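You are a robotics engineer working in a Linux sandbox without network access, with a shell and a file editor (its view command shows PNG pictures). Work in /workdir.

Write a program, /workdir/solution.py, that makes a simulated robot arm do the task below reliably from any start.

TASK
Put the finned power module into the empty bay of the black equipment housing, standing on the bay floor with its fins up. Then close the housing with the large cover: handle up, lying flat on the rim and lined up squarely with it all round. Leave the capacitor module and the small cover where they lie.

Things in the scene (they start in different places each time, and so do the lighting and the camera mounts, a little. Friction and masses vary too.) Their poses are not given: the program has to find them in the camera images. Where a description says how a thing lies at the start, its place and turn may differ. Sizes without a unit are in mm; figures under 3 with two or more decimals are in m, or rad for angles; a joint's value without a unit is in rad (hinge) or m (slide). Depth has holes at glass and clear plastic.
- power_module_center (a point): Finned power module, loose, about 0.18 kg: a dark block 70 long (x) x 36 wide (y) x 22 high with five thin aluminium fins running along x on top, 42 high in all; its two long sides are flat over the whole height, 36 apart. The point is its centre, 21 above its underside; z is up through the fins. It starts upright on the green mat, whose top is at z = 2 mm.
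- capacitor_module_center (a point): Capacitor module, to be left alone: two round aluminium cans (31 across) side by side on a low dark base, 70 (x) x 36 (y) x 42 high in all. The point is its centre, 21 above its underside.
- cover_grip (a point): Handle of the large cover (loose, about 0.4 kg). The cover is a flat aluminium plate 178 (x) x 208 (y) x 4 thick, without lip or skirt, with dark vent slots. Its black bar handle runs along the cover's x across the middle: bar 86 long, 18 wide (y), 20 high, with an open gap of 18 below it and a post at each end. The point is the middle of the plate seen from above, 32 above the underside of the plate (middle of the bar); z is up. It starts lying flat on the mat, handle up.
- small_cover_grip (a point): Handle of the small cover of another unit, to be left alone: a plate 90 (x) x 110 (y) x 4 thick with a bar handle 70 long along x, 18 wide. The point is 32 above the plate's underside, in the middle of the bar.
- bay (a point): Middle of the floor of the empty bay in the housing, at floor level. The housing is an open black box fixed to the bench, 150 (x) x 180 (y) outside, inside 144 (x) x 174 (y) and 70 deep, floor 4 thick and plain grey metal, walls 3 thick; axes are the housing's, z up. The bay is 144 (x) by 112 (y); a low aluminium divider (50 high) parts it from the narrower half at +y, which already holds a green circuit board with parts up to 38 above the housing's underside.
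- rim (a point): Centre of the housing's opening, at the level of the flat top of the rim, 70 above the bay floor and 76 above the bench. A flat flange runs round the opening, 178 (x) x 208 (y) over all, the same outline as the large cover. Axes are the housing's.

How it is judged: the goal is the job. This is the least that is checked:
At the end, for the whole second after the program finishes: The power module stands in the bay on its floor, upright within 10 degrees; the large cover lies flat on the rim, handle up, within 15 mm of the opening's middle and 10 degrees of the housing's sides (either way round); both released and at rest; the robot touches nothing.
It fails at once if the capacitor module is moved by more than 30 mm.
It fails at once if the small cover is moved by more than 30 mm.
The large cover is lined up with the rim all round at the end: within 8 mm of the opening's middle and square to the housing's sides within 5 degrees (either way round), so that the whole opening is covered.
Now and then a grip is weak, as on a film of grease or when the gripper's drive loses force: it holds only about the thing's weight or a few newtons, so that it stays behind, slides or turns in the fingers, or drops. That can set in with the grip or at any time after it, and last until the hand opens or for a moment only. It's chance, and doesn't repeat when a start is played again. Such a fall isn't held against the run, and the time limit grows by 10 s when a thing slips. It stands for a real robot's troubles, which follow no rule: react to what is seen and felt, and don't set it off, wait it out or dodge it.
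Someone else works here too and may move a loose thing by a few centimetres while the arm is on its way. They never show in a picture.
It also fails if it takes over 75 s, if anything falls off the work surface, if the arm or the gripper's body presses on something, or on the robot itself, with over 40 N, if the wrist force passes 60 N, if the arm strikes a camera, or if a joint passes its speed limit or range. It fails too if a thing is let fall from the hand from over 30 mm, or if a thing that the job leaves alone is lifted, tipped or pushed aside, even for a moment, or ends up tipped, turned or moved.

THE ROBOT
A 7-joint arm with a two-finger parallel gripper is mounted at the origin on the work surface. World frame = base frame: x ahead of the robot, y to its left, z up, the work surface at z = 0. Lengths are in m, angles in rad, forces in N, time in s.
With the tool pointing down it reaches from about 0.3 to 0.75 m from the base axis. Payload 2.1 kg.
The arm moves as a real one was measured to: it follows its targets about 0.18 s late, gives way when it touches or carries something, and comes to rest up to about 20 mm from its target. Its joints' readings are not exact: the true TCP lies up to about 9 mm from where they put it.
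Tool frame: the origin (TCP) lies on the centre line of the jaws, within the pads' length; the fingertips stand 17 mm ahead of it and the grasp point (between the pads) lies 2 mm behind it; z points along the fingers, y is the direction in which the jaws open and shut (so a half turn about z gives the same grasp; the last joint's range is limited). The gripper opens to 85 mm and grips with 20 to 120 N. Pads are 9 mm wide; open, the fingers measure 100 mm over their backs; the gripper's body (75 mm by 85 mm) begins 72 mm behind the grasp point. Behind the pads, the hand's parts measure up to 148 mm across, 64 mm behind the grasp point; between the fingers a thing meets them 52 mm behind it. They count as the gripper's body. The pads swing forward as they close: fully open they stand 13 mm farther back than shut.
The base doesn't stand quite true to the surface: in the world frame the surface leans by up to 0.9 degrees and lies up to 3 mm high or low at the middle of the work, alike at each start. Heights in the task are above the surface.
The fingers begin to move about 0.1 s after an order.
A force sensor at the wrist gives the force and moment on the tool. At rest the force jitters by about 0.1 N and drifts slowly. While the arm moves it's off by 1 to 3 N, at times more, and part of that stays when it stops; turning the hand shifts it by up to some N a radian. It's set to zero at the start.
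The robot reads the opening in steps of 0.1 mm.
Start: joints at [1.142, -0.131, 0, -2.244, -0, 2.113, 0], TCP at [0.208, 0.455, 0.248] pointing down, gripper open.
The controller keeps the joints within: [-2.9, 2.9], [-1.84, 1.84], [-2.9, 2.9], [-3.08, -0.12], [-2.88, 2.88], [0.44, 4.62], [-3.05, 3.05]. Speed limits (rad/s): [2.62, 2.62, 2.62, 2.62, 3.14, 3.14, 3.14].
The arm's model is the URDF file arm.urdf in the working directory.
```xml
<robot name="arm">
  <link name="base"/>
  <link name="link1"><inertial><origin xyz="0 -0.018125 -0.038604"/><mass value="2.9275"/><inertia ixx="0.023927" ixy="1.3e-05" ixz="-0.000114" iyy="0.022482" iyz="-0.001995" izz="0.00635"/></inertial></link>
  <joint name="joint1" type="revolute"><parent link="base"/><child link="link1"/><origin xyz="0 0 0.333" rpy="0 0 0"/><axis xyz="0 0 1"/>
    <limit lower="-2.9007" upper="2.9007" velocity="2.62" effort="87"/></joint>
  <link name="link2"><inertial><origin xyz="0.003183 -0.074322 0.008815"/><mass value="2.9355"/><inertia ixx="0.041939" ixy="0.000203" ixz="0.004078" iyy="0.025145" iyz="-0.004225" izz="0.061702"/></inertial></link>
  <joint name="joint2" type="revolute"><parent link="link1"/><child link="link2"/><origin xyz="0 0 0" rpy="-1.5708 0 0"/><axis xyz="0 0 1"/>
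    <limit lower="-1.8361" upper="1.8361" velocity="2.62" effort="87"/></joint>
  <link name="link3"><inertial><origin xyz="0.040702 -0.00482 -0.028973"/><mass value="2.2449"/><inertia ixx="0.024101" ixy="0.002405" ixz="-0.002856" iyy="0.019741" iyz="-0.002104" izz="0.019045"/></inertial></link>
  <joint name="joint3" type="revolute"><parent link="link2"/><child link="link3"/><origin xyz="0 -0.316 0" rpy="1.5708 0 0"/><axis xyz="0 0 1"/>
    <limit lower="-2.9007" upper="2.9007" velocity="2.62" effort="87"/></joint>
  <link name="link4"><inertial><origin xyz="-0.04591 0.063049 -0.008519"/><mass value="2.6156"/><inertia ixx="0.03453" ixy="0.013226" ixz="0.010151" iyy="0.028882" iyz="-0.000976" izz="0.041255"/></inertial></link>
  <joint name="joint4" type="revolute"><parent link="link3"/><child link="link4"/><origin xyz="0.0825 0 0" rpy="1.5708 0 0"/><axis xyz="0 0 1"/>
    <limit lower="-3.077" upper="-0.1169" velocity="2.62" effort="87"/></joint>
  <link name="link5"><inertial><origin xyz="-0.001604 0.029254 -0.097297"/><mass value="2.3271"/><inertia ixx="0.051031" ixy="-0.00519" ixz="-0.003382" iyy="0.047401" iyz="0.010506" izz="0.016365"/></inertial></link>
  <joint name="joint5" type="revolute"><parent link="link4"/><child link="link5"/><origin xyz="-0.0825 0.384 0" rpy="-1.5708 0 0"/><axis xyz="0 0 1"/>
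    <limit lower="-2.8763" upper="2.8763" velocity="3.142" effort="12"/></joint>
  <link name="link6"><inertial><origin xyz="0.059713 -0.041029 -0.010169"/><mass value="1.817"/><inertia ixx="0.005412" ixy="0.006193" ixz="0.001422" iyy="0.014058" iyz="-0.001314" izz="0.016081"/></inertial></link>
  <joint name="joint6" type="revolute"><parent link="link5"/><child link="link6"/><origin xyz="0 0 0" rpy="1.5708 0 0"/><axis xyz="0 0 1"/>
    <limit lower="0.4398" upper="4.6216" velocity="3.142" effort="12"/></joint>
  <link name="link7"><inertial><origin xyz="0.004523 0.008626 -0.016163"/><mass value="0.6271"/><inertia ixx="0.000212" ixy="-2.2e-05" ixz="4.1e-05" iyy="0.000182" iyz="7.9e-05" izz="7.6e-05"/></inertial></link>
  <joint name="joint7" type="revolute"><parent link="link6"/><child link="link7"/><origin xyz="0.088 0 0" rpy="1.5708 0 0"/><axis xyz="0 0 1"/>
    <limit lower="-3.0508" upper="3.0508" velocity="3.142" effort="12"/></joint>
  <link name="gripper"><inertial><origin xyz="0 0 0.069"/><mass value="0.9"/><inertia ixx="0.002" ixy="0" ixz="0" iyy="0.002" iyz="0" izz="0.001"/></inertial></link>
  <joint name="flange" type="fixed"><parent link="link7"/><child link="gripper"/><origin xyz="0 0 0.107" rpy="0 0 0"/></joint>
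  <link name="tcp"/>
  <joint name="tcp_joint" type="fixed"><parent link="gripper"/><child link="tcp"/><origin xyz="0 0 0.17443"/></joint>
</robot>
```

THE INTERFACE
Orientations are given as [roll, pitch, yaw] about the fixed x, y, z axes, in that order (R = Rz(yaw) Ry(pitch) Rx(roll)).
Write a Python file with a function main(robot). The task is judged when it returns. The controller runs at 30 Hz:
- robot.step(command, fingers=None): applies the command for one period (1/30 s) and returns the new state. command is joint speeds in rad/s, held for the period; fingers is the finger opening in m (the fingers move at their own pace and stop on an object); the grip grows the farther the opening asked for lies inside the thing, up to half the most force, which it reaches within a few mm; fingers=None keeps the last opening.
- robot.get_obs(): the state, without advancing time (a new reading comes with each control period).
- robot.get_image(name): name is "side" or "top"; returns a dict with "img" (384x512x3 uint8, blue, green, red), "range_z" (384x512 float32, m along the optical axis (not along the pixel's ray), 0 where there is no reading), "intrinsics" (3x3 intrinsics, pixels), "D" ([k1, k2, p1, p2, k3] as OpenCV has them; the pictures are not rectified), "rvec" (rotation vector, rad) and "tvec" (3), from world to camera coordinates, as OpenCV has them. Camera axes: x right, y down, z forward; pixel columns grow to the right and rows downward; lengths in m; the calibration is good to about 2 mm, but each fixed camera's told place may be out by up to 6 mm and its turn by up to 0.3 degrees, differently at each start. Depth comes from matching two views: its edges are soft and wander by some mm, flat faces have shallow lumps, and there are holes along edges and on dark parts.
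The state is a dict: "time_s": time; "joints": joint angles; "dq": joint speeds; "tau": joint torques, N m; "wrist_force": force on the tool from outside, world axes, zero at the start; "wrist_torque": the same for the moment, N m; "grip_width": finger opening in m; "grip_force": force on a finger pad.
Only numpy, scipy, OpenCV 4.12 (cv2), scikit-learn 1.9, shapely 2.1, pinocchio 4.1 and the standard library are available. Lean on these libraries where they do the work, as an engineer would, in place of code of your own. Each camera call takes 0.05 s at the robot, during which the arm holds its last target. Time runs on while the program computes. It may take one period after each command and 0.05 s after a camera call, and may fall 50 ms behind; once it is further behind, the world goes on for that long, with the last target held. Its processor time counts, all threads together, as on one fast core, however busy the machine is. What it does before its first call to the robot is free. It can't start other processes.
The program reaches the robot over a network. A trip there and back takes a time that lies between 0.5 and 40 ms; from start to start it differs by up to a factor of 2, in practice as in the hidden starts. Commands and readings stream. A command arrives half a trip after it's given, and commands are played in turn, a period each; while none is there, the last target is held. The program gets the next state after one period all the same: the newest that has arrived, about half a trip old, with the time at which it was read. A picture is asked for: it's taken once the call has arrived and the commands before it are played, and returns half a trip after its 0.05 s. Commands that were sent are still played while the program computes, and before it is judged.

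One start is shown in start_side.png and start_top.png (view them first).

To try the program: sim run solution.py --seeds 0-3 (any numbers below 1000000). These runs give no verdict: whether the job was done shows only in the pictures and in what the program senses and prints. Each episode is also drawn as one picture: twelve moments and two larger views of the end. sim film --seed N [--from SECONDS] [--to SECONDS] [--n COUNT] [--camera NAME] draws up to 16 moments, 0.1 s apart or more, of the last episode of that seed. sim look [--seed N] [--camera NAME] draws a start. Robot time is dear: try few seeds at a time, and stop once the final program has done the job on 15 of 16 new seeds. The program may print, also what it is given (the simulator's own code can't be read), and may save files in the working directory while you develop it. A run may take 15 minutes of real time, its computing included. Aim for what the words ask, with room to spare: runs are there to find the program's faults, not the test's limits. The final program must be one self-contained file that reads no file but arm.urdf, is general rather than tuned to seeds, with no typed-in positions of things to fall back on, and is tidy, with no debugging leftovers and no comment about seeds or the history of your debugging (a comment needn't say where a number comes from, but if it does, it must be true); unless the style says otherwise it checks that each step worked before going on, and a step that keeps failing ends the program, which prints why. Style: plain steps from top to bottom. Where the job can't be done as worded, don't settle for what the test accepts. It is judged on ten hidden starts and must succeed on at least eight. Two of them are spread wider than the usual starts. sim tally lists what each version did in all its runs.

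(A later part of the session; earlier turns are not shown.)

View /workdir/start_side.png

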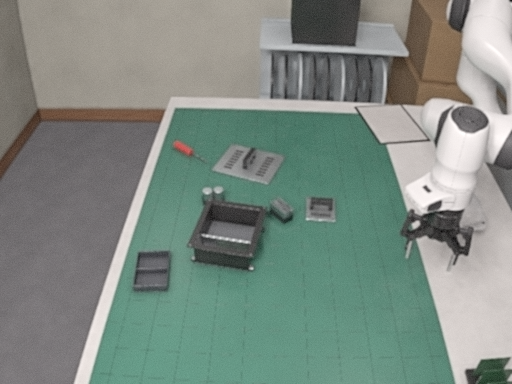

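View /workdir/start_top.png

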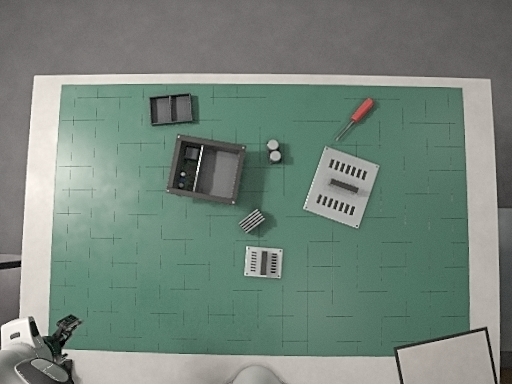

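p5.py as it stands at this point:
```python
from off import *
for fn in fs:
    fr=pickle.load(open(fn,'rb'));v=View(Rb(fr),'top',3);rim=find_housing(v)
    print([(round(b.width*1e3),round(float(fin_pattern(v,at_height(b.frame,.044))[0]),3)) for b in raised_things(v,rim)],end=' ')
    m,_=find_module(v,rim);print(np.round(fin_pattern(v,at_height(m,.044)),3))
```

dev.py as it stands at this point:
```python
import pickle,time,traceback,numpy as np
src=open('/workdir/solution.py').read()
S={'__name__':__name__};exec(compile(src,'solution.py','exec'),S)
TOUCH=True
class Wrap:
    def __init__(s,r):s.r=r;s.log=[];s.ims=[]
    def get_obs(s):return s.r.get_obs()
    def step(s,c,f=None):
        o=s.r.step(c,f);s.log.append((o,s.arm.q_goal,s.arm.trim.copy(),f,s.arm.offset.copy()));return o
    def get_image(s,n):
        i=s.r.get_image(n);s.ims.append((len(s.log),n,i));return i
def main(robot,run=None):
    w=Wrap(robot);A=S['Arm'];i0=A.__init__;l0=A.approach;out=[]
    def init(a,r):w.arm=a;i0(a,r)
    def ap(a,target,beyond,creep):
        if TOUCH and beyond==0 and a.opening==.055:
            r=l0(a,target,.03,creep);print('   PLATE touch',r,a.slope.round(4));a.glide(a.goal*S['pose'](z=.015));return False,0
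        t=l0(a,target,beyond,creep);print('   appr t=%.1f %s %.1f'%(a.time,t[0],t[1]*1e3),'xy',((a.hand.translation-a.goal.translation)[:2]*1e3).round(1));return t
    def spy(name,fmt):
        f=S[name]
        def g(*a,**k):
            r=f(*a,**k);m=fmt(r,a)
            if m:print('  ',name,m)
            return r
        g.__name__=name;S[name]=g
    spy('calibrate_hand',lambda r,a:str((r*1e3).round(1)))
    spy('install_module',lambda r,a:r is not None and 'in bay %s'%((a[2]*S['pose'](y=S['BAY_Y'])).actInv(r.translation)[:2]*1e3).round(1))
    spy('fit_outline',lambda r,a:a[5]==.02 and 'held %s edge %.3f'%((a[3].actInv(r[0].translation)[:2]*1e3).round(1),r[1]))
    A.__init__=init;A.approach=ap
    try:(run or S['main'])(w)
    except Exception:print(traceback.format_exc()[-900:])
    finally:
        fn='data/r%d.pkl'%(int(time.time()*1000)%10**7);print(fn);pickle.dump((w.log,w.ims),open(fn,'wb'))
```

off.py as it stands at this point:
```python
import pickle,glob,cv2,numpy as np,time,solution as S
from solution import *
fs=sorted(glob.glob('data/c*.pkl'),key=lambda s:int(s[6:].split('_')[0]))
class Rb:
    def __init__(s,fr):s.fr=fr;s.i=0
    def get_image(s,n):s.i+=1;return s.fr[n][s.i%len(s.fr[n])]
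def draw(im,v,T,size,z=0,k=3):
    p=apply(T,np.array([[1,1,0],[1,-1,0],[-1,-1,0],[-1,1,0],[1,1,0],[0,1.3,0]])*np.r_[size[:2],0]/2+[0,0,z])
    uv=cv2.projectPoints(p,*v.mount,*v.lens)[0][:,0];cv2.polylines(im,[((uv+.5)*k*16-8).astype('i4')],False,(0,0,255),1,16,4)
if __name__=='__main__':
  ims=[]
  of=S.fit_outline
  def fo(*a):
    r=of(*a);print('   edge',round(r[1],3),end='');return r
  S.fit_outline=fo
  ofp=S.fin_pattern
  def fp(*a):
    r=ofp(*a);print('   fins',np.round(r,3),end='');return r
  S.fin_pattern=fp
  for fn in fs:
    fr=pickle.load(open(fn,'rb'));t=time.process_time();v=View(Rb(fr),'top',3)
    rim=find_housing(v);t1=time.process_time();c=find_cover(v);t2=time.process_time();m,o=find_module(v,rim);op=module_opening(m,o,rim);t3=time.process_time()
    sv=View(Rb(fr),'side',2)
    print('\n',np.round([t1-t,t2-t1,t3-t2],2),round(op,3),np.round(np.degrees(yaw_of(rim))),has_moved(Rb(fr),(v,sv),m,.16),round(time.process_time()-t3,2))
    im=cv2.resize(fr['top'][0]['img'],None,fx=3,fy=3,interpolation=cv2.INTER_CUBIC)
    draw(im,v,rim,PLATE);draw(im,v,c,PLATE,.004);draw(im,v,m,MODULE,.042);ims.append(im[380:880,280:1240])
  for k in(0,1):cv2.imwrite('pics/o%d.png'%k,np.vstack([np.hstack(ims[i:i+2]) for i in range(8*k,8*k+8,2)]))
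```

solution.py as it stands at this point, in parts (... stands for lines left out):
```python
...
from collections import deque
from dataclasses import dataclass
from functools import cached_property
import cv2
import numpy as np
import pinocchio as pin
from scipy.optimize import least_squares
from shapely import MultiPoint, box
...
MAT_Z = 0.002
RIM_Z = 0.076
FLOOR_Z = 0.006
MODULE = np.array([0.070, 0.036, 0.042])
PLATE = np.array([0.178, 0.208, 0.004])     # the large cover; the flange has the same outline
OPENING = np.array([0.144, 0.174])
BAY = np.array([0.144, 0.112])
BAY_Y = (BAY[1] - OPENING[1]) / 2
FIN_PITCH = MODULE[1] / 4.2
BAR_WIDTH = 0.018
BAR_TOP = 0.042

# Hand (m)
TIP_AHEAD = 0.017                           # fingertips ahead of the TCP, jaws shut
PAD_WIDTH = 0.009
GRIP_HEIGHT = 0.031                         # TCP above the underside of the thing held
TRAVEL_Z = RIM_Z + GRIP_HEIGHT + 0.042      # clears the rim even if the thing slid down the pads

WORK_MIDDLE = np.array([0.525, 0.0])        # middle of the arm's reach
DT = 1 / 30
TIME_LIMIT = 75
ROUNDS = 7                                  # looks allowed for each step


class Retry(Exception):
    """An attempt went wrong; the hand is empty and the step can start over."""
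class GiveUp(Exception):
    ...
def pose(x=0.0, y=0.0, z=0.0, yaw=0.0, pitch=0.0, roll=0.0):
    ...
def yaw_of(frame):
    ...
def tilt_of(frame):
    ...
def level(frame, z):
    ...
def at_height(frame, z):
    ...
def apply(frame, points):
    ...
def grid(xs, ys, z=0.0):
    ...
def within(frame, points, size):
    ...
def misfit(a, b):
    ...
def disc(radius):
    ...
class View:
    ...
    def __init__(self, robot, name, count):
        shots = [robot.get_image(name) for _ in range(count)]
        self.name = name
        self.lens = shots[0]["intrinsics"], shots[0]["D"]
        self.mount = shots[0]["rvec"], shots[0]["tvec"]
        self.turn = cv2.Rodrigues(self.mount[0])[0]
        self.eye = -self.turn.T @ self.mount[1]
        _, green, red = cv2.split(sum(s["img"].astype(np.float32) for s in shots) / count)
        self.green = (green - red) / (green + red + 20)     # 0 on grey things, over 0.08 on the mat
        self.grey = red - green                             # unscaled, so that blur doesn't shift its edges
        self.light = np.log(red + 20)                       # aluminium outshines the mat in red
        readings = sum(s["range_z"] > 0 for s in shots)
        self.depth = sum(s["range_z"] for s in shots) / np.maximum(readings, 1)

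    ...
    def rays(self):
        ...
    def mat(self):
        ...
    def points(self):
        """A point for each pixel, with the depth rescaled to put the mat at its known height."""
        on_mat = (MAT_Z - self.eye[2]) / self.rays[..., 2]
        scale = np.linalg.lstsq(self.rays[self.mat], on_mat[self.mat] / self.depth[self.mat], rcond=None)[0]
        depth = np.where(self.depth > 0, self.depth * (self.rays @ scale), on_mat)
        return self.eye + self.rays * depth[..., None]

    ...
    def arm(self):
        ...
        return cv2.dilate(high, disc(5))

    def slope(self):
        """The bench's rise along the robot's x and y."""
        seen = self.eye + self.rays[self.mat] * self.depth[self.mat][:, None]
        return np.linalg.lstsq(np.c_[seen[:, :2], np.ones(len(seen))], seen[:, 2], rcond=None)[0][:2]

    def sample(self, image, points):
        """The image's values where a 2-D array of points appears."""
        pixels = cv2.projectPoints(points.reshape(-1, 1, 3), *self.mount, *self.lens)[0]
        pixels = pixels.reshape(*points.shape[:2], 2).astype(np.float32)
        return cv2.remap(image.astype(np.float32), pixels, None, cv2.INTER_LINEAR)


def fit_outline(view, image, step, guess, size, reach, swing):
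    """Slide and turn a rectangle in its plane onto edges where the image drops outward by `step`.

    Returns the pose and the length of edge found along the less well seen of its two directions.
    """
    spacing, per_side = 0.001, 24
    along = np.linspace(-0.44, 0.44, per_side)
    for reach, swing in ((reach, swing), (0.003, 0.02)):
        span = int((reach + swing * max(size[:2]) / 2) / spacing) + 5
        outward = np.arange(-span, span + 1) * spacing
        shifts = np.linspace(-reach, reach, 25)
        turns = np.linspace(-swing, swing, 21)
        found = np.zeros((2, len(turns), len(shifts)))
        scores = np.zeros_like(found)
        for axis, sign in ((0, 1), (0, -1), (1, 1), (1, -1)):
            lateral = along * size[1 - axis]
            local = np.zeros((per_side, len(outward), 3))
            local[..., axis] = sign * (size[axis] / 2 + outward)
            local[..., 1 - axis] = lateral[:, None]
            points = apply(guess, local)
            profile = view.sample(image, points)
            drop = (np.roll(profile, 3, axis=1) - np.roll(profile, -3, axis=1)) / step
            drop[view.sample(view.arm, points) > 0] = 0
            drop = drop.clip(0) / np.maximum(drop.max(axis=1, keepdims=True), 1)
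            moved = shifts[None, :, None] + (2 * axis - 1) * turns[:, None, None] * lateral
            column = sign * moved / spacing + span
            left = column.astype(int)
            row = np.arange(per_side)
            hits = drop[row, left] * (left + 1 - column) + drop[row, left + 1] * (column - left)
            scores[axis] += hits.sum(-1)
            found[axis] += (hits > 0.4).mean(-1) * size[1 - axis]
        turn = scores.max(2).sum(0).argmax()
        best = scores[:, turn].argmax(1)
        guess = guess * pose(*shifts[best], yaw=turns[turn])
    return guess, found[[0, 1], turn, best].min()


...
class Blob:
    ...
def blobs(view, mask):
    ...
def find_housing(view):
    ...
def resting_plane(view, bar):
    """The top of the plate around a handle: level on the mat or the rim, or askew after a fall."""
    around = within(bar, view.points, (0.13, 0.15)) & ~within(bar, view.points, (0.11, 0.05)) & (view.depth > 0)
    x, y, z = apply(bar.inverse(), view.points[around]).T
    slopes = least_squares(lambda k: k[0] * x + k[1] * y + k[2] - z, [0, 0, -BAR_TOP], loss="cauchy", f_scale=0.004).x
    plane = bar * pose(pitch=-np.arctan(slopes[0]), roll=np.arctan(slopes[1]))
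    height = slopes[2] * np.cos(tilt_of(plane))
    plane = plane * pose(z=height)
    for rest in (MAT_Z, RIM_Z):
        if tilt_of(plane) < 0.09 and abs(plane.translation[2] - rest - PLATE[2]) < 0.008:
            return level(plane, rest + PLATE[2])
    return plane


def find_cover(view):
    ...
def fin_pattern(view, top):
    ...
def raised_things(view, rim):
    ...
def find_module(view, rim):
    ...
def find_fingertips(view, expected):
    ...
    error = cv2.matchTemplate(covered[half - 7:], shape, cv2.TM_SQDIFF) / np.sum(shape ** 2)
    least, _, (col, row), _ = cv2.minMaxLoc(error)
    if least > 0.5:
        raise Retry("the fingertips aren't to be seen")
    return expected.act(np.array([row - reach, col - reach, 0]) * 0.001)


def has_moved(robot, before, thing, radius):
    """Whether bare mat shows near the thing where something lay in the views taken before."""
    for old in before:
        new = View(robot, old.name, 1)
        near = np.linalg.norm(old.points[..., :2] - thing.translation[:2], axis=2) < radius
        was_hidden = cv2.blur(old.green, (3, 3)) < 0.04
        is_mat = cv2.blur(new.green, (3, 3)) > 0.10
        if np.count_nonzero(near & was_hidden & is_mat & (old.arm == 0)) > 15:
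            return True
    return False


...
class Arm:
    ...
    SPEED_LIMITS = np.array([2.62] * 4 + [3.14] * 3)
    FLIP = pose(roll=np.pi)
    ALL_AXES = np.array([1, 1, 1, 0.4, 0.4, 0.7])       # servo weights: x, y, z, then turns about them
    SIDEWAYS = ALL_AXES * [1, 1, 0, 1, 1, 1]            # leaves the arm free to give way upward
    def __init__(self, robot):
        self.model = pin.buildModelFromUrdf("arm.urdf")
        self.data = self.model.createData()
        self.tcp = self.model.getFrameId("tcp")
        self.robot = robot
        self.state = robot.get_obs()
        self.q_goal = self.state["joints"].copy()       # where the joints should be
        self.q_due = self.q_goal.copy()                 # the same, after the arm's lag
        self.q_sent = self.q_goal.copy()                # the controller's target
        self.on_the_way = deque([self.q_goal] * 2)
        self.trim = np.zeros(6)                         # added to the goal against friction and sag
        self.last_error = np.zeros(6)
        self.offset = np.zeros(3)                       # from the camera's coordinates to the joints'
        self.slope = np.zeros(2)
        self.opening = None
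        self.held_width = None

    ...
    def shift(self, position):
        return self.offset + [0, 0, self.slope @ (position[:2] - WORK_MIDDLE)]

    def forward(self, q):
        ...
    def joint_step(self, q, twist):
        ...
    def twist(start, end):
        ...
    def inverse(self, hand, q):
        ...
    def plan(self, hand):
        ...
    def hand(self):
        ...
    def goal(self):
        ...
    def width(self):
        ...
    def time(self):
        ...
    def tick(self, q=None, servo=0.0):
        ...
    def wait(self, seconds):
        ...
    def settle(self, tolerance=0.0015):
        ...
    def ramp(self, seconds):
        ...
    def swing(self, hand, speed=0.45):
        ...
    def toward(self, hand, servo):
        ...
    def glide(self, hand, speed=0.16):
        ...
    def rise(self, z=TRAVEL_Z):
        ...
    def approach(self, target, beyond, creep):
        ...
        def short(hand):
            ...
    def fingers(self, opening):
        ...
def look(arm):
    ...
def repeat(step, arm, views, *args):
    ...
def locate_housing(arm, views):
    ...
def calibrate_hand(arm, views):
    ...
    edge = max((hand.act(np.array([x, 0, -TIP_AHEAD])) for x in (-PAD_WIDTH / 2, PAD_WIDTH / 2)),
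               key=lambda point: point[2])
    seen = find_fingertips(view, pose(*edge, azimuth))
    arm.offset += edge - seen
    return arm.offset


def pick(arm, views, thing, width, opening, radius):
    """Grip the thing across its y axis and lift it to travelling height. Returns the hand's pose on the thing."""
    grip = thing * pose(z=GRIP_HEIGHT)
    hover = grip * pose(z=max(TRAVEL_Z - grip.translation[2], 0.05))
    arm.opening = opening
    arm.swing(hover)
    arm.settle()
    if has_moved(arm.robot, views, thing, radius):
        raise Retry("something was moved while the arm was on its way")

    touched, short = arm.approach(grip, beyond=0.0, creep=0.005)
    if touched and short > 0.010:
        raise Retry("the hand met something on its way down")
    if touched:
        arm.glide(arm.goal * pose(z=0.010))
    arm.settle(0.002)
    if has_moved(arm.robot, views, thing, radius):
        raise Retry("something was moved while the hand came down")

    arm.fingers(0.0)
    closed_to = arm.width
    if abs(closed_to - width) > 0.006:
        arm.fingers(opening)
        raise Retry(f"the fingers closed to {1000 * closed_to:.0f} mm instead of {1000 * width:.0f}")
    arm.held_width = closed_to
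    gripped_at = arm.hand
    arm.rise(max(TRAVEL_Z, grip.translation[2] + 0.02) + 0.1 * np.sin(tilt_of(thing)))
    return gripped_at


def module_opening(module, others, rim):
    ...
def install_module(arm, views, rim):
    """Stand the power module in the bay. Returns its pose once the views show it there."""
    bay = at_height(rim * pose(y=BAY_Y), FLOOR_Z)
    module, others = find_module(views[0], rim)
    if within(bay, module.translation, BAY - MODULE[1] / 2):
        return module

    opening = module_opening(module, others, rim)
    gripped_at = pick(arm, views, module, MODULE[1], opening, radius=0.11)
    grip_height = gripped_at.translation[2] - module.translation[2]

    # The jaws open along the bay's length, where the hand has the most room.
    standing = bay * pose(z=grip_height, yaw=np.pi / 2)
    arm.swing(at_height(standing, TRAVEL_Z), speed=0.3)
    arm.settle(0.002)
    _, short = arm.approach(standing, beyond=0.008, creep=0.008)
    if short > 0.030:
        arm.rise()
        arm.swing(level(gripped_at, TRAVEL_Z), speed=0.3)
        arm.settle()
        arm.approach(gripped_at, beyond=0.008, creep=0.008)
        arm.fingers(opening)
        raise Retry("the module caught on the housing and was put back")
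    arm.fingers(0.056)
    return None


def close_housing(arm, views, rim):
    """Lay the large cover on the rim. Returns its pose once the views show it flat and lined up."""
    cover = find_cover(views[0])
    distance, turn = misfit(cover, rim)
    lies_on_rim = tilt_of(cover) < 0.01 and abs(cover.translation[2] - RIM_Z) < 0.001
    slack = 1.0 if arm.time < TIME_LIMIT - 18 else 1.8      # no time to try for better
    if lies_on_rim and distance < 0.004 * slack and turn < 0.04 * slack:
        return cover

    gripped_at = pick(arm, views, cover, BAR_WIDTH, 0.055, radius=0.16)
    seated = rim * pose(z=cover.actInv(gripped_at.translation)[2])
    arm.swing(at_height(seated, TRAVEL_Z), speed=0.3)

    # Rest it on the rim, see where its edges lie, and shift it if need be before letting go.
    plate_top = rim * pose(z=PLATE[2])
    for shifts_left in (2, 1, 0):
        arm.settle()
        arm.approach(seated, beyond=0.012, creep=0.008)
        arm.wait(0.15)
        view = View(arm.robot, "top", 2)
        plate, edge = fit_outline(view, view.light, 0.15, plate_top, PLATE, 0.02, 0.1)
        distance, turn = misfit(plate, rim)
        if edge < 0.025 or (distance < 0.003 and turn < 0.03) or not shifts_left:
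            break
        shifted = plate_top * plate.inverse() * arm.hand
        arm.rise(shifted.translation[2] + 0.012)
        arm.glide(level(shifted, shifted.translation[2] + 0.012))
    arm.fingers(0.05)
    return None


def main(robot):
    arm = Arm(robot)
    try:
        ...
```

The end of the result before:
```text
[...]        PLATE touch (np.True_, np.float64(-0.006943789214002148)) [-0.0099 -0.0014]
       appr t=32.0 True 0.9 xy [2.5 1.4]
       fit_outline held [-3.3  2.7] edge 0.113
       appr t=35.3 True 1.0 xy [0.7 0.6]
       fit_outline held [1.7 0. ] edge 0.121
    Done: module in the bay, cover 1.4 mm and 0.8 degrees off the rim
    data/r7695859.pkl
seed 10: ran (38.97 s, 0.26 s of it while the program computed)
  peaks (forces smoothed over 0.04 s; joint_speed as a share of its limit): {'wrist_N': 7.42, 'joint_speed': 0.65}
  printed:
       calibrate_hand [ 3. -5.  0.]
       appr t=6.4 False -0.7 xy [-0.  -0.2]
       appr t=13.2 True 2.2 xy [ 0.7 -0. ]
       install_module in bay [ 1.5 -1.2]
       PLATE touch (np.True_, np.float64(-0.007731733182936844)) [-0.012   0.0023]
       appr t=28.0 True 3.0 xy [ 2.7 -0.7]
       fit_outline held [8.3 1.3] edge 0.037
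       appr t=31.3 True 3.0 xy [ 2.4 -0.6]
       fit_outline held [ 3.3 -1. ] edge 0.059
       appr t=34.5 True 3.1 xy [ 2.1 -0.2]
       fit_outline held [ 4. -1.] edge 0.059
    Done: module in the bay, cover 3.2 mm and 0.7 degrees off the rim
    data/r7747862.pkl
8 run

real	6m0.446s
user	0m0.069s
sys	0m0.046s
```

```bash
cd /workdir; cat > rp.py <<'E'
import pickle,numpy as np,cv2,solution as S
from solution import *
from off import draw
np.set_printoptions(suppress=True,linewidth=220)
class One:
    def __init__(s,l):s.l=list(l)
    def get_image(s,n):return s.l.pop(0)
def load(fn):
    log,ims=pickle.load(open(fn,'rb'));G=[]
    for k,n,i in ims:
        i['range_z']=i['range_z'].astype('f4')
        if G and G[-1][:2]==(k,n):G[-1][2].append(i)
        else:G.append((k,n,[i]))
    V=[]
    for k,n,l in G:
        v=View(One(l),n,len(l));v.img=np.mean([i['img'] for i in l],0).astype('u1');v.t=log[max(k-1,0)][0]['time_s'];v.n=len(l);v.k=k;V.append(v)
    return log,V
E
cat > p6.py <<'E'
from rp import *
rows=[];held=[]
for fn in ['7557590','7549915','7546032','7719376','7674002','7695859','7747862']:
    log,V=load('data/r%s.pkl'%fn);rim=find_housing(V[0]);ref={};out=[];first=True
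    for i,v in enumerate(V):
        if v.name=='side' and v.n==2:ref={'top':V[i-1],'side':v}
        if v.n==1:
            old=ref[v.name];mod=log[v.k-1][3]!=.055
            th=find_module(ref['top'],rim)[0] if mod else find_cover(ref['top'])
            near=np.linalg.norm(old.points[...,:2]-th.translation[:2],axis=2)<(.11 if mod else .16)
            m=near&(cv2.blur(old.green,(3,3))<.04)&(cv2.blur(v.green,(3,3))>.1)&(old.arm==0);out.append((v.name[0],'m' if mod else 'c',round(v.t),int(m.sum())))
            if v.name=='side' and fn in('7674002','7549915','7747862'):
                c=cv2.projectPoints(th.translation[None],*v.mount,*v.lens)[0].ravel().astype(int);sl=np.s_[c[1]-45:c[1]+35,c[0]-50:c[0]+50]
                d=np.clip((cv2.blur(v.green,(3,3))-cv2.blur(old.green,(3,3)))*600+128,0,255).astype('u1')
                rows.append(np.vstack([old.img[sl],v.img[sl],cv2.cvtColor(d[sl],8)]))
        if v.name=='top' and v.n==2 and first:
            first=False;c=cv2.projectPoints(rim.translation[None],*v.mount,*v.lens)[0].ravel().astype(int);im=v.img.copy();im[v.arm>0,0]=255;held.append(im[c[1]-60:c[1]+60,c[0]-60:c[0]+60])
    print(fn,out)
    if fn=='7674002':
        v=V[-4];held.append(v.img[c[1]-60:c[1]+60,c[0]-60:c[0]+60])
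        h=v.points[...,2].astype('f4');proud=cv2.morphologyEx(cv2.medianBlur(h,3),cv2.MORPH_TOPHAT,np.ones((15,15),np.uint8))
        for b in blobs(v,(proud>.018)&(v.arm==0)):
            print(b.frame.translation.round(3),round(b.length,3),round(b.width,3));p=resting_plane(v,b.frame);print('   ',p.translation.round(3),tilt_of(p),fit_outline(v,v.light,.15,p,PLATE,.018,.25)[1])
        held.append(cv2.applyColorMap(np.clip(h*1800,0,255).astype('u1'),20)[c[1]-60:c[1]+60,c[0]-60:c[0]+60])
cv2.imwrite('pics/a.png',cv2.resize(np.vstack([np.hstack(rows[:6]),np.hstack(rows[6:12])]),None,fx=3,fy=3,interpolation=2))
held+=[held[0]*0]*(10-len(held))
cv2.imwrite('pics/b.png',cv2.resize(np.vstack([np.hstack(held[:5]),np.hstack(held[5:])]),None,fx=3,fy=3,interpolation=2))
E
python p6.py
```

View /workdir/pics/a.png

View /workdir/pics/b.png

```text
7557590 [('t', 'm', 4, 0), ('s', 'm', 4, 50), ('t', 'm', 8, 0), ('s', 'm', 8, 0), ('t', 'm', 11, 0), ('s', 'm', 11, 0), ('t', 'c', 23, 0), ('s', 'c', 23, 0), ('t', 'c', 26, 0), ('s', 'c', 26, 4)]
7549915 [('t', 'm', 4, 0), ('s', 'm', 4, 0), ('t', 'm', 7, 0), ('s', 'm', 7, 3), ('t', 'c', 19, 0), ('s', 'c', 19, 0), ('t', 'c', 22, 0), ('s', 'c', 22, 0)]
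7546032 [('t', 'm', 5, 0), ('s', 'm', 5, 0), ('t', 'm', 7, 0), ('s', 'm', 7, 0), ('t', 'c', 18, 14), ('s', 'c', 18, 0), ('t', 'c', 21, 0), ('s', 'c', 21, 0)]
7719376 [('t', 'm', 4, 0), ('s', 'm', 4, 0), ('t', 'm', 7, 0), ('s', 'm', 7, 0), ('t', 'c', 19, 0), ('s', 'c', 19, 0), ('t', 'c', 22, 0), ('s', 'c', 22, 0), ('t', 'c', 34, 0), ('s', 'c', 34, 0), ('t', 'c', 37, 0), ('s', 'c', 37, 0)]
7674002 [('t', 'm', 5, 0), ('s', 'm', 5, 2), ('t', 'm', 7, 0), ('s', 'm', 7, 4), ('t', 'c', 18, 0), ('s', 'c', 18, 0), ('t', 'c', 21, 0), ('s', 'c', 21, 0)]
[0.577 0.299 0.117] 0.086 0.045
    [0.578 0.299 0.08 ] 0.0 0.10400000000000001
[0.584 0.043 0.042] 0.064 0.019
    [0.584 0.043 0.006] 0.0 0.029666666666666664
[0.392 0.025 0.042] 0.073 0.033
    [0.392 0.024 0.006] 0.0 0.09641666666666666
7695859 [('t', 'm', 5, 0), ('s', 'm', 5, 23), ('t', 'm', 9, 0), ('s', 'm', 9, 0), ('t', 'm', 11, 0), ('s', 'm', 11, 0), ('t', 'c', 23, 0), ('s', 'c', 23, 0), ('t', 'c', 26, 0), ('s', 'c', 26, 0)]
7747862 [('t', 'm', 4, 0), ('s', 'm', 4, 0), ('t', 'm', 7, 0), ('s', 'm', 7, 0), ('t', 'c', 19, 0), ('s', 'c', 19, 0), ('t', 'c', 22, 0), ('s', 'c', 22, 0)]
```

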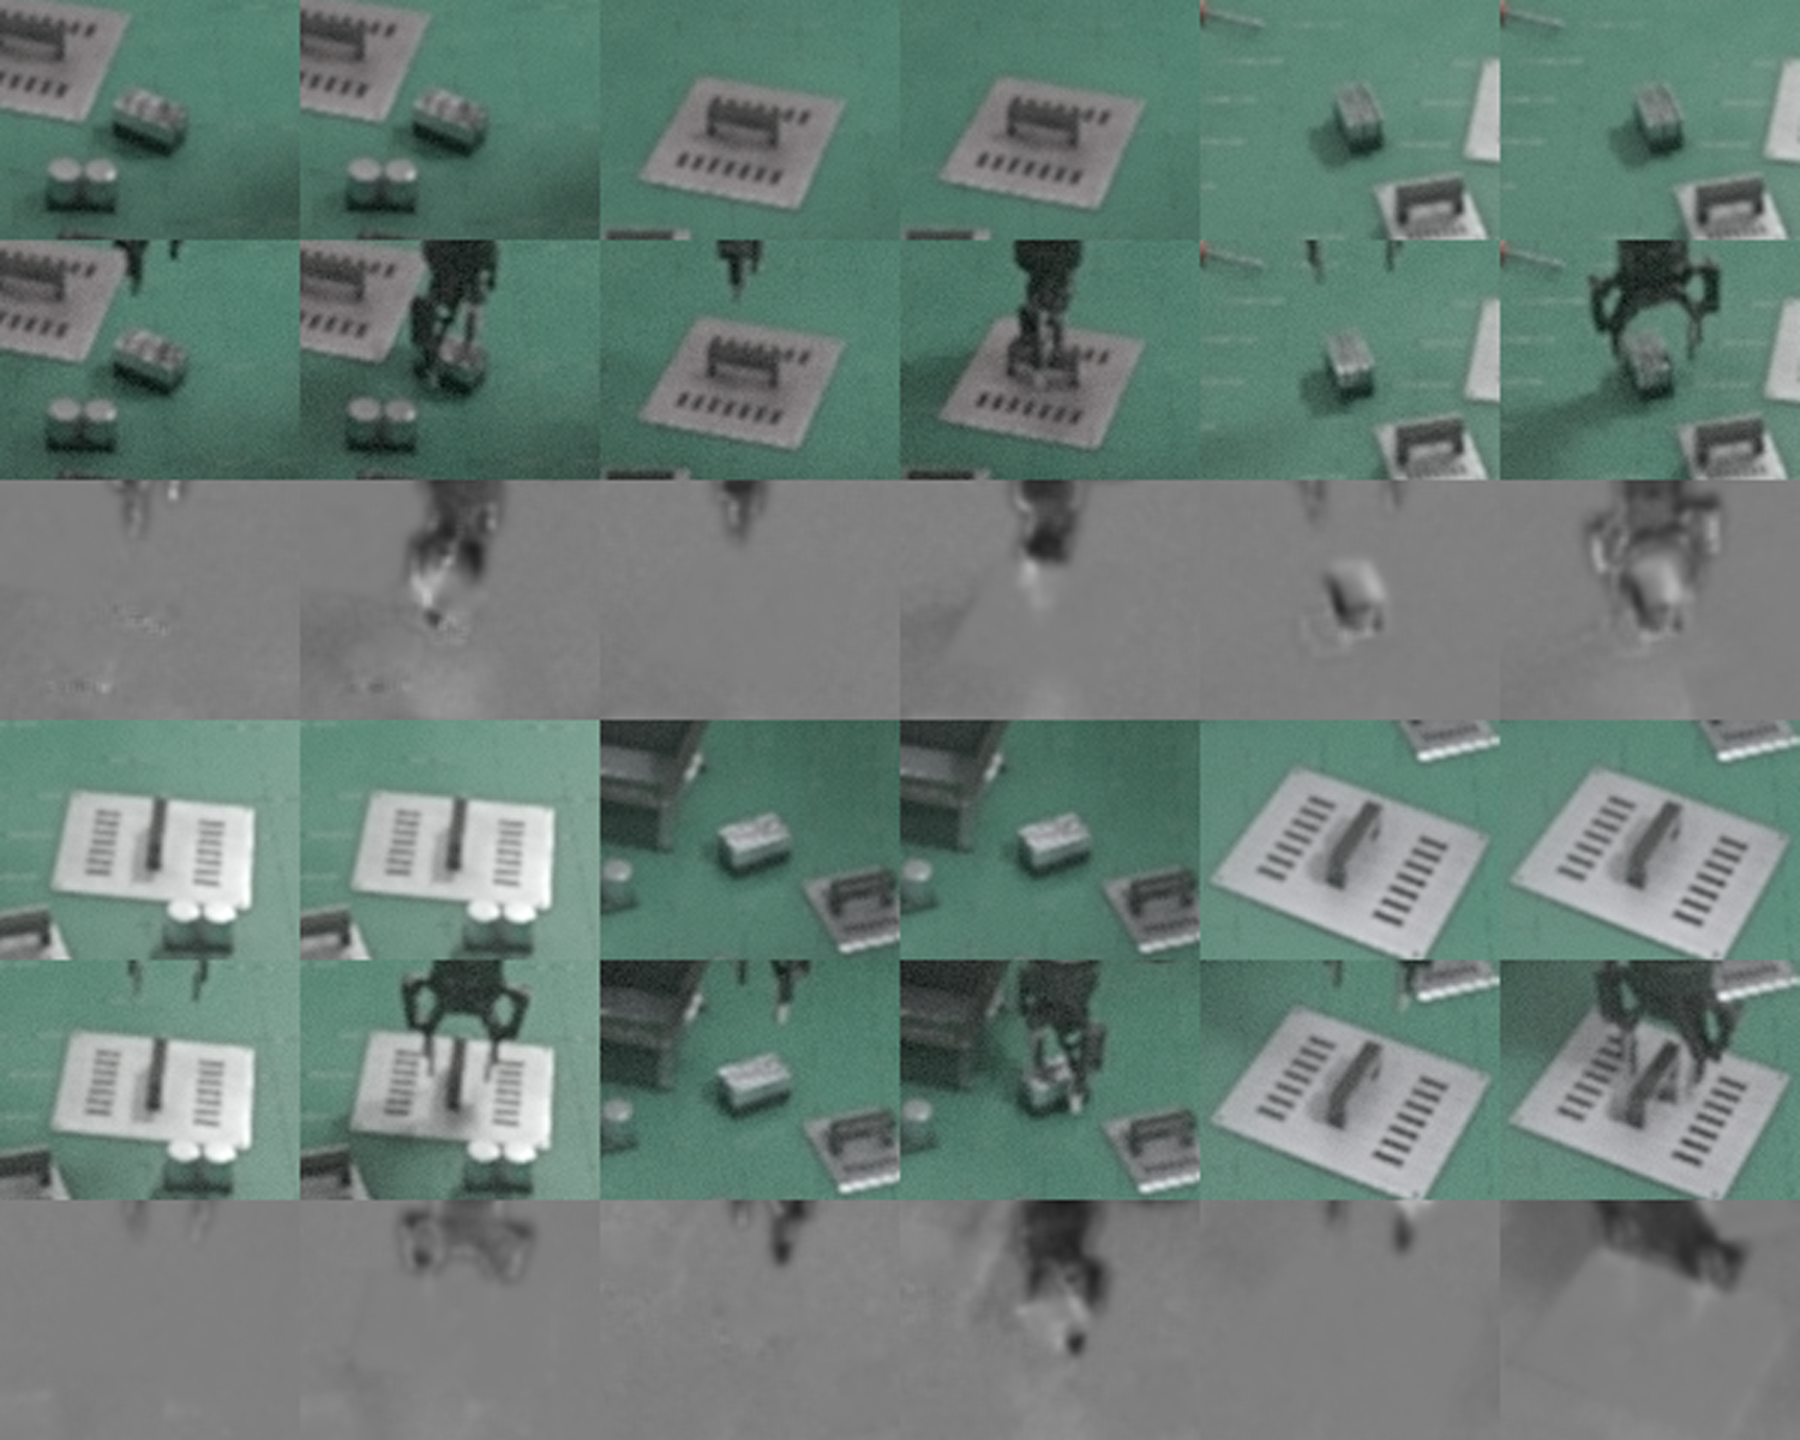

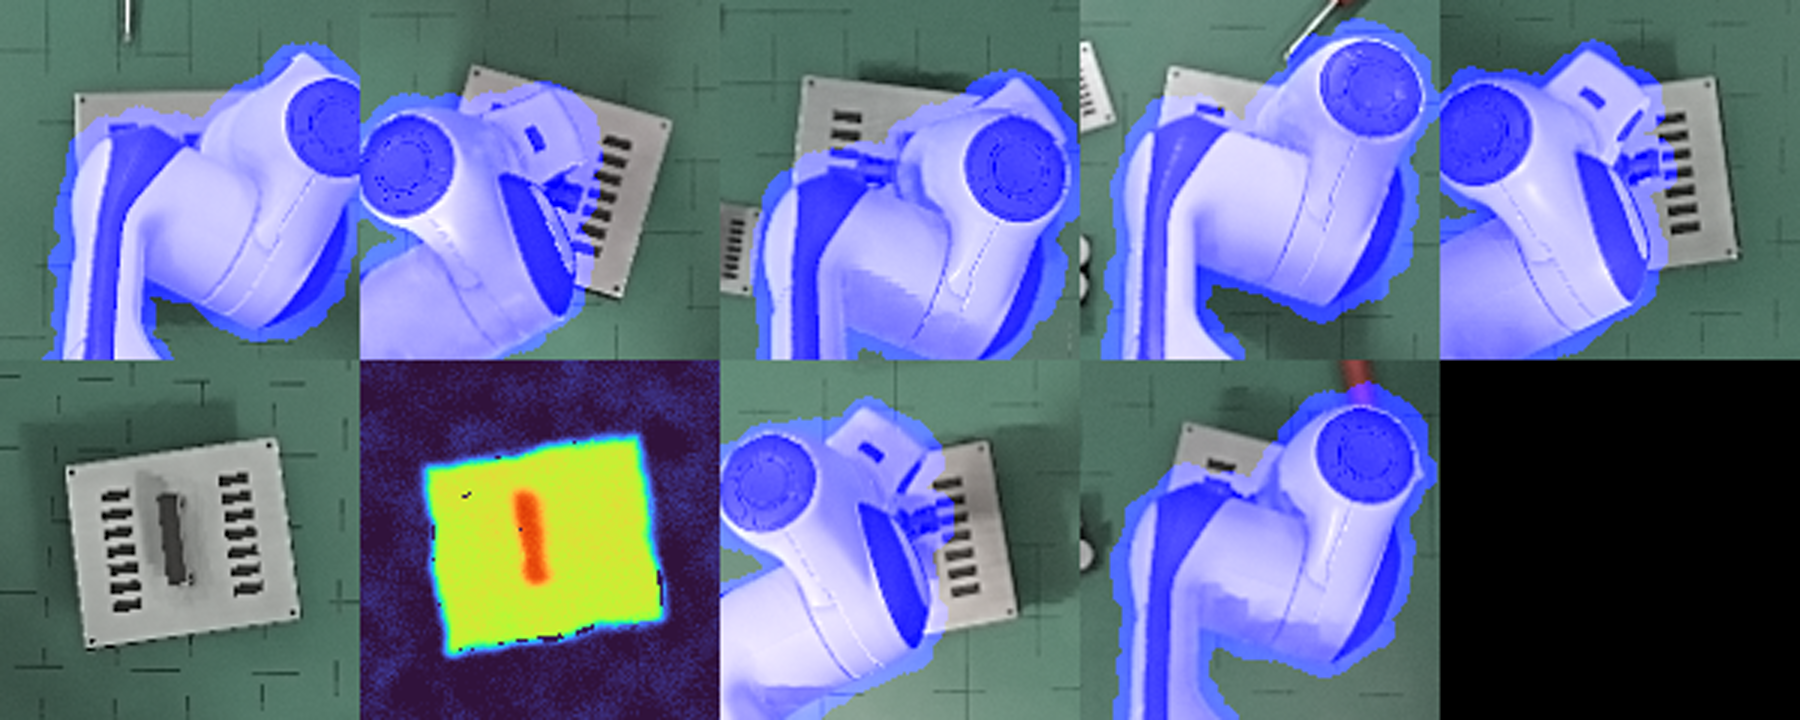

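```bash
cd /workdir; python - <<'E'
s=open('solution.py').read()
def rep(a,b,new):
    global s
    i=s.index(a);j=s.index(b,i) if b else len(s);s=s[:i]+new+s[j:]
def sub(a,b):
    global s
    assert a in s,a
    s=s.replace(a,b)
sub('''        self.depth = sum(s["range_z"] for s in shots) / np.maximum(readings, 1)
''','''        total = sum(s["range_z"] for s in shots)
        nearby = cv2.blur(total, (5, 5)) / np.maximum(cv2.blur(readings.astype(np.float32), (5, 5)), 0.01)
        self.depth = np.where(readings > 0, total / np.maximum(readings, 1), nearby)    # small holes filled
''')
sub("np.where(self.depth > 0, self.depth * (","np.where(self.depth > 0.1, self.depth * (")
sub(" & (view.depth > 0)","")
sub("disc(5))","disc(3))")
sub("spacing, per_side = 0.001, 24","spacing, per_side = 0.001, 30")
sub("np.linspace(-0.44, 0.44","np.linspace(-0.47, 0.47")
sub("(0.003, 0.02))","(0.003, swing / 6))")
rep("def has_moved","# ------",'''def has_moved(old, new, thing, size):
    """Whether the thing, a box of the given size, is no longer where the old view shows it."""
    corners = np.vstack([grid(*np.outer(size[:2], [-0.5, 0.5]), z).reshape(-1, 3) for z in (0, size[2])])
    outline = cv2.convexHull(old.pixels(apply(thing, corners)).round().astype(np.int32))
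    mask = cv2.dilate(cv2.fillConvexPoly(np.zeros(old.depth.shape, np.uint8), outline, 1), disc(1))
    left, top, width, height = cv2.boundingRect(mask)
    reach = 8       # pixels
    before, after = (cv2.GaussianBlur(v.light, None, 0.8) - cv2.GaussianBlur(v.light, None, 3) for v in (old, new))
    after = np.pad(after, reach)[top:top + height + 2 * reach, left:left + width + 2 * reach]
    window = np.s_[top:top + height, left:left + width]
    match = cv2.matchTemplate(after, before[window], cv2.TM_CCORR_NORMED, mask=mask[window])
    return match[reach, reach] < max(0.6, match.max() - 0.03)


''')
rep("    def sample(","def fit_outline",'''    def pixels(self, points):
        flat = cv2.projectPoints(points.reshape(-1, 1, 3), *self.mount, *self.lens)[0]
        return flat.reshape(*points.shape[:-1], 2).astype(np.float32)

    def sample(self, image, points):
        """The image's values where a 2-D array of points appears."""
        return cv2.remap(image.astype(np.float32), self.pixels(points), None, cv2.INTER_LINEAR)


''')
sub("def pick(arm, views, thing, width, opening, radius):","def pick(arm, views, thing, size, width, opening):")
sub('''    if has_moved(arm.robot, views, thing, radius):
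        raise Retry("something was moved while the arm was on its way")''','''    if has_moved(views[1], View(arm.robot, "side", 2), thing, size):
        raise Retry("it was moved while the arm was on its way")''')
sub('''    if has_moved(arm.robot, views, thing, radius):
        raise Retry("something was moved while the hand came down")
''','')
sub("pick(arm, views, module, MODULE[1], opening, radius=0.11)","pick(arm, views, module, MODULE, MODULE[1], opening)")
sub("pick(arm, views, cover, BAR_WIDTH, 0.055, radius=0.16)","pick(arm, views, cover, PLATE, BAR_WIDTH, 0.055)")
rep("    # Rest it on the rim","    arm.fingers(0.05)",'''    # Rest it on the rim, see where its edges lie, and shift it if need be before letting go.
    # Often only one corner shows past the arm, so its turn is taken from the jaws.
    for shifts_left in (2, 1, 0):
        arm.settle()
        arm.approach(seated, beyond=0.012, creep=0.008)
        arm.wait(0.15)
        view = View(arm.robot, "top", 2)
        guess = pose(*rim.translation[:2], RIM_Z + PLATE[2], yaw_of(arm.hand))
        plate, edge = fit_outline(view, view.light, 0.15, guess, PLATE, 0.02, 0.008)
        if edge < 0.018 or misfit(plate, rim)[0] < 0.0025 or not shifts_left:
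            break
        x, y, _ = arm.goal.translation + rim.translation - plate.translation
        clear_z = arm.hand.translation[2] + 0.014
        arm.rise(clear_z)
        arm.glide(pose(x, y, clear_z, yaw_of(arm.goal)))
''')
sub("GRIP_HEIGHT = 0.031 ","GRIP_HEIGHT = 0.028 ")
sub("TRAVEL_Z = RIM_Z + GRIP_HEIGHT + 0.042 ","TRAVEL_Z = RIM_Z + GRIP_HEIGHT + 0.040 ")
sub("\nWORK_MIDDLE","BENCH_Z = 0.007                             # the bench's height by the joints' readings, found by touch\n\nWORK_MIDDLE")
sub("self.offset = np.zeros(3)                       #","self.offset = np.array([0, 0, BENCH_Z])         #")
open('solution.py','w').write(s)
d=open('dev.py').read().replace("TOUCH=True","TOUCH=False").replace("s.ims.append((len(s.log),n,i))","s.ims.append((len(s.log),n,dict(i,range_z=i['range_z'].astype('f2'))))")
open('dev.py','w').write(d)
E
sed -i 's/has_moved(Rb(fr),(v,sv),m,.16)/has_moved(sv,View(Rb(fr),"side",2),m,MODULE)/' off.py
cat > p7.py <<'E'
from rp import *
import sys
mt=cv2.matchTemplate;last=[]
def m2(*a,**k):
    r=mt(*a,**k);last[:]=[round(float(r[8,8]),2),round(float(r.max()),2)];return r
cv2.matchTemplate=m2
for fn in ['7205808','7197502','7238381','7557590','7549915','7546032','7719376','7674002','7695859','7747862']:
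    log,V=load('data/r%s.pkl'%fn);rim=find_housing(V[0]);ref={};out=[];held=[]
    for i,v in enumerate(V):
        if v.name=='side' and v.n==2:
            ref={'top':V[i-1],'side':v};fresh=True;c=find_cover(V[i-1])
        if v.n==1 and v.name=='side' and fresh:
            fresh=False;mod=log[v.k-1][3]!=.055
            th=find_module(ref['top'],rim)[0] if mod else c
            out.append((bool(has_moved(ref['side'],v,th,MODULE if mod else PLATE)),*last))
        if v.name=='top' and v.n==2:
            p,e=fit_outline(v,v.light,.15,rim*pose(z=.004),PLATE,.02,.008);held=[((p.translation-rim.translation)[:2]*1e3).round(1),round(e,3)]
    print(fn,out,held,((c.translation-rim.translation)*1e3).round(1))
E
python p7.py; python p5.py;python off.py | grep -c False
```

```text
7205808 [(False, 0.99, 0.99), (False, 1.0, 1.0)] [array([0.2, 0.6]), np.float64(0.077)] [0.1 0.7 0. ]
7197502 [(False, 0.92, 0.92), (False, 0.83, 0.83)] [array([0., 0.]), np.float64(0.146)] [-0.1  0.8  0. ]
7238381 [(True, -0.15, 0.92), (False, 0.95, 0.95), (False, 0.99, 0.99)] [array([0., 0.]), np.float64(0.159)] [-0.7  0.7  0. ]
7557590 [(True, -0.29, 0.96), (False, 0.99, 0.99), (False, 1.0, 1.0)] [array([ 2.4, -1.5]), np.float64(0.047)] [ 2.5 -2.7  0. ]
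7549915 [(False, 0.97, 0.97), (False, 0.99, 0.99)] [array([0.4, 1.6]), np.float64(0.208)] [0.1 0.9 0. ]
7546032 [(False, 0.99, 0.99), (False, 1.0, 1.0)] [array([ 1.7, -0.2]), np.float64(0.089)] [1.1 0.1 0. ]
7719376 [(False, 0.98, 0.98), (False, 0.98, 0.98), (False, 0.95, 0.95)] [array([ 1.6, -0.3]), np.float64(0.036)] [ 1.8 -1.9  0. ]
7674002 [(True, 0.29, 0.9), (False, 1.0, 1.0)] [array([1.6, 0.3]), np.float64(0.132)] [1.5 0.7 0. ]
7695859 [(True, 0.52, 0.76), (False, 0.92, 0.92), (False, 1.0, 1.0)] [array([1.6, 0.3]), np.float64(0.125)] [1.3 1.1 0. ]
7747862 [(False, 0.99, 0.99), (False, 1.0, 1.0)] [array([3.6, 0.9]), np.float64(0.065)] [ 3.2 -0.2  0. ]
[(36, 0.02), (34, 0.164), (28, 0.035), (21, 0.037)] [ 0.165 -0.   ]
[(37, 0.019), (28, 0.038), (39, 0.2), (24, 0.051)] [ 0.2   -0.032]
[(40, 0.084), (35, 0.027), (25, 0.063), (18, 0.071)] [ 0.084 -0.032]
[(36, 0.029), (20, 0.037), (35, 0.137), (27, 0.046)] [ 0.137 -0.   ]
[(22, 0.078), (36, 0.026), (34, 0.285), (24, 0.063)] [ 0.284 -0.032]
[(34, 0.014), (40, 0.18), (27, 0.061), (22, 0.039)] [ 0.176 -0.   ]
[(21, 0.066), (26, 0.057), (37, 0.022), (34, 0.165)] [ 0.165 -0.   ]
[(41, 0.136), (24, 0.055), (28, 0.043), (35, 0.016)] [ 0.135 -0.   ]
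[(38, 0.266), (22, 0.055), (22, 0.061), (30, 0.031)] [ 0.268 -0.   ]
[(39, 0.251), (37, 0.026), (24, 0.052), (24, 0.037)] [ 0.258 -0.   ]
[(32, 0.038), (43, 0.168), (21, 0.052), (28, 0.059)] [ 0.165 -0.   ]
[(32, 0.012), (35, 0.193), (25, 0.039), (24, 0.051)] [ 0.188 -0.   ]
[(28, 0.019), (19, 0.052), (39, 0.177), (27, 0.052)] [ 0.178 -0.   ]
[(21, 0.04), (24, 0.03), (36, 0.171), (34, 0.01)] [ 0.174 -0.   ]
[(32, 0.026), (26, 0.054), (29, 0.047), (43, 0.154)] [ 0.15  -0.032]
[(44, 0.148), (33, 0.019), (27, 0.04), (24, 0.035)] [ 0.15 -0.  ]
16
```

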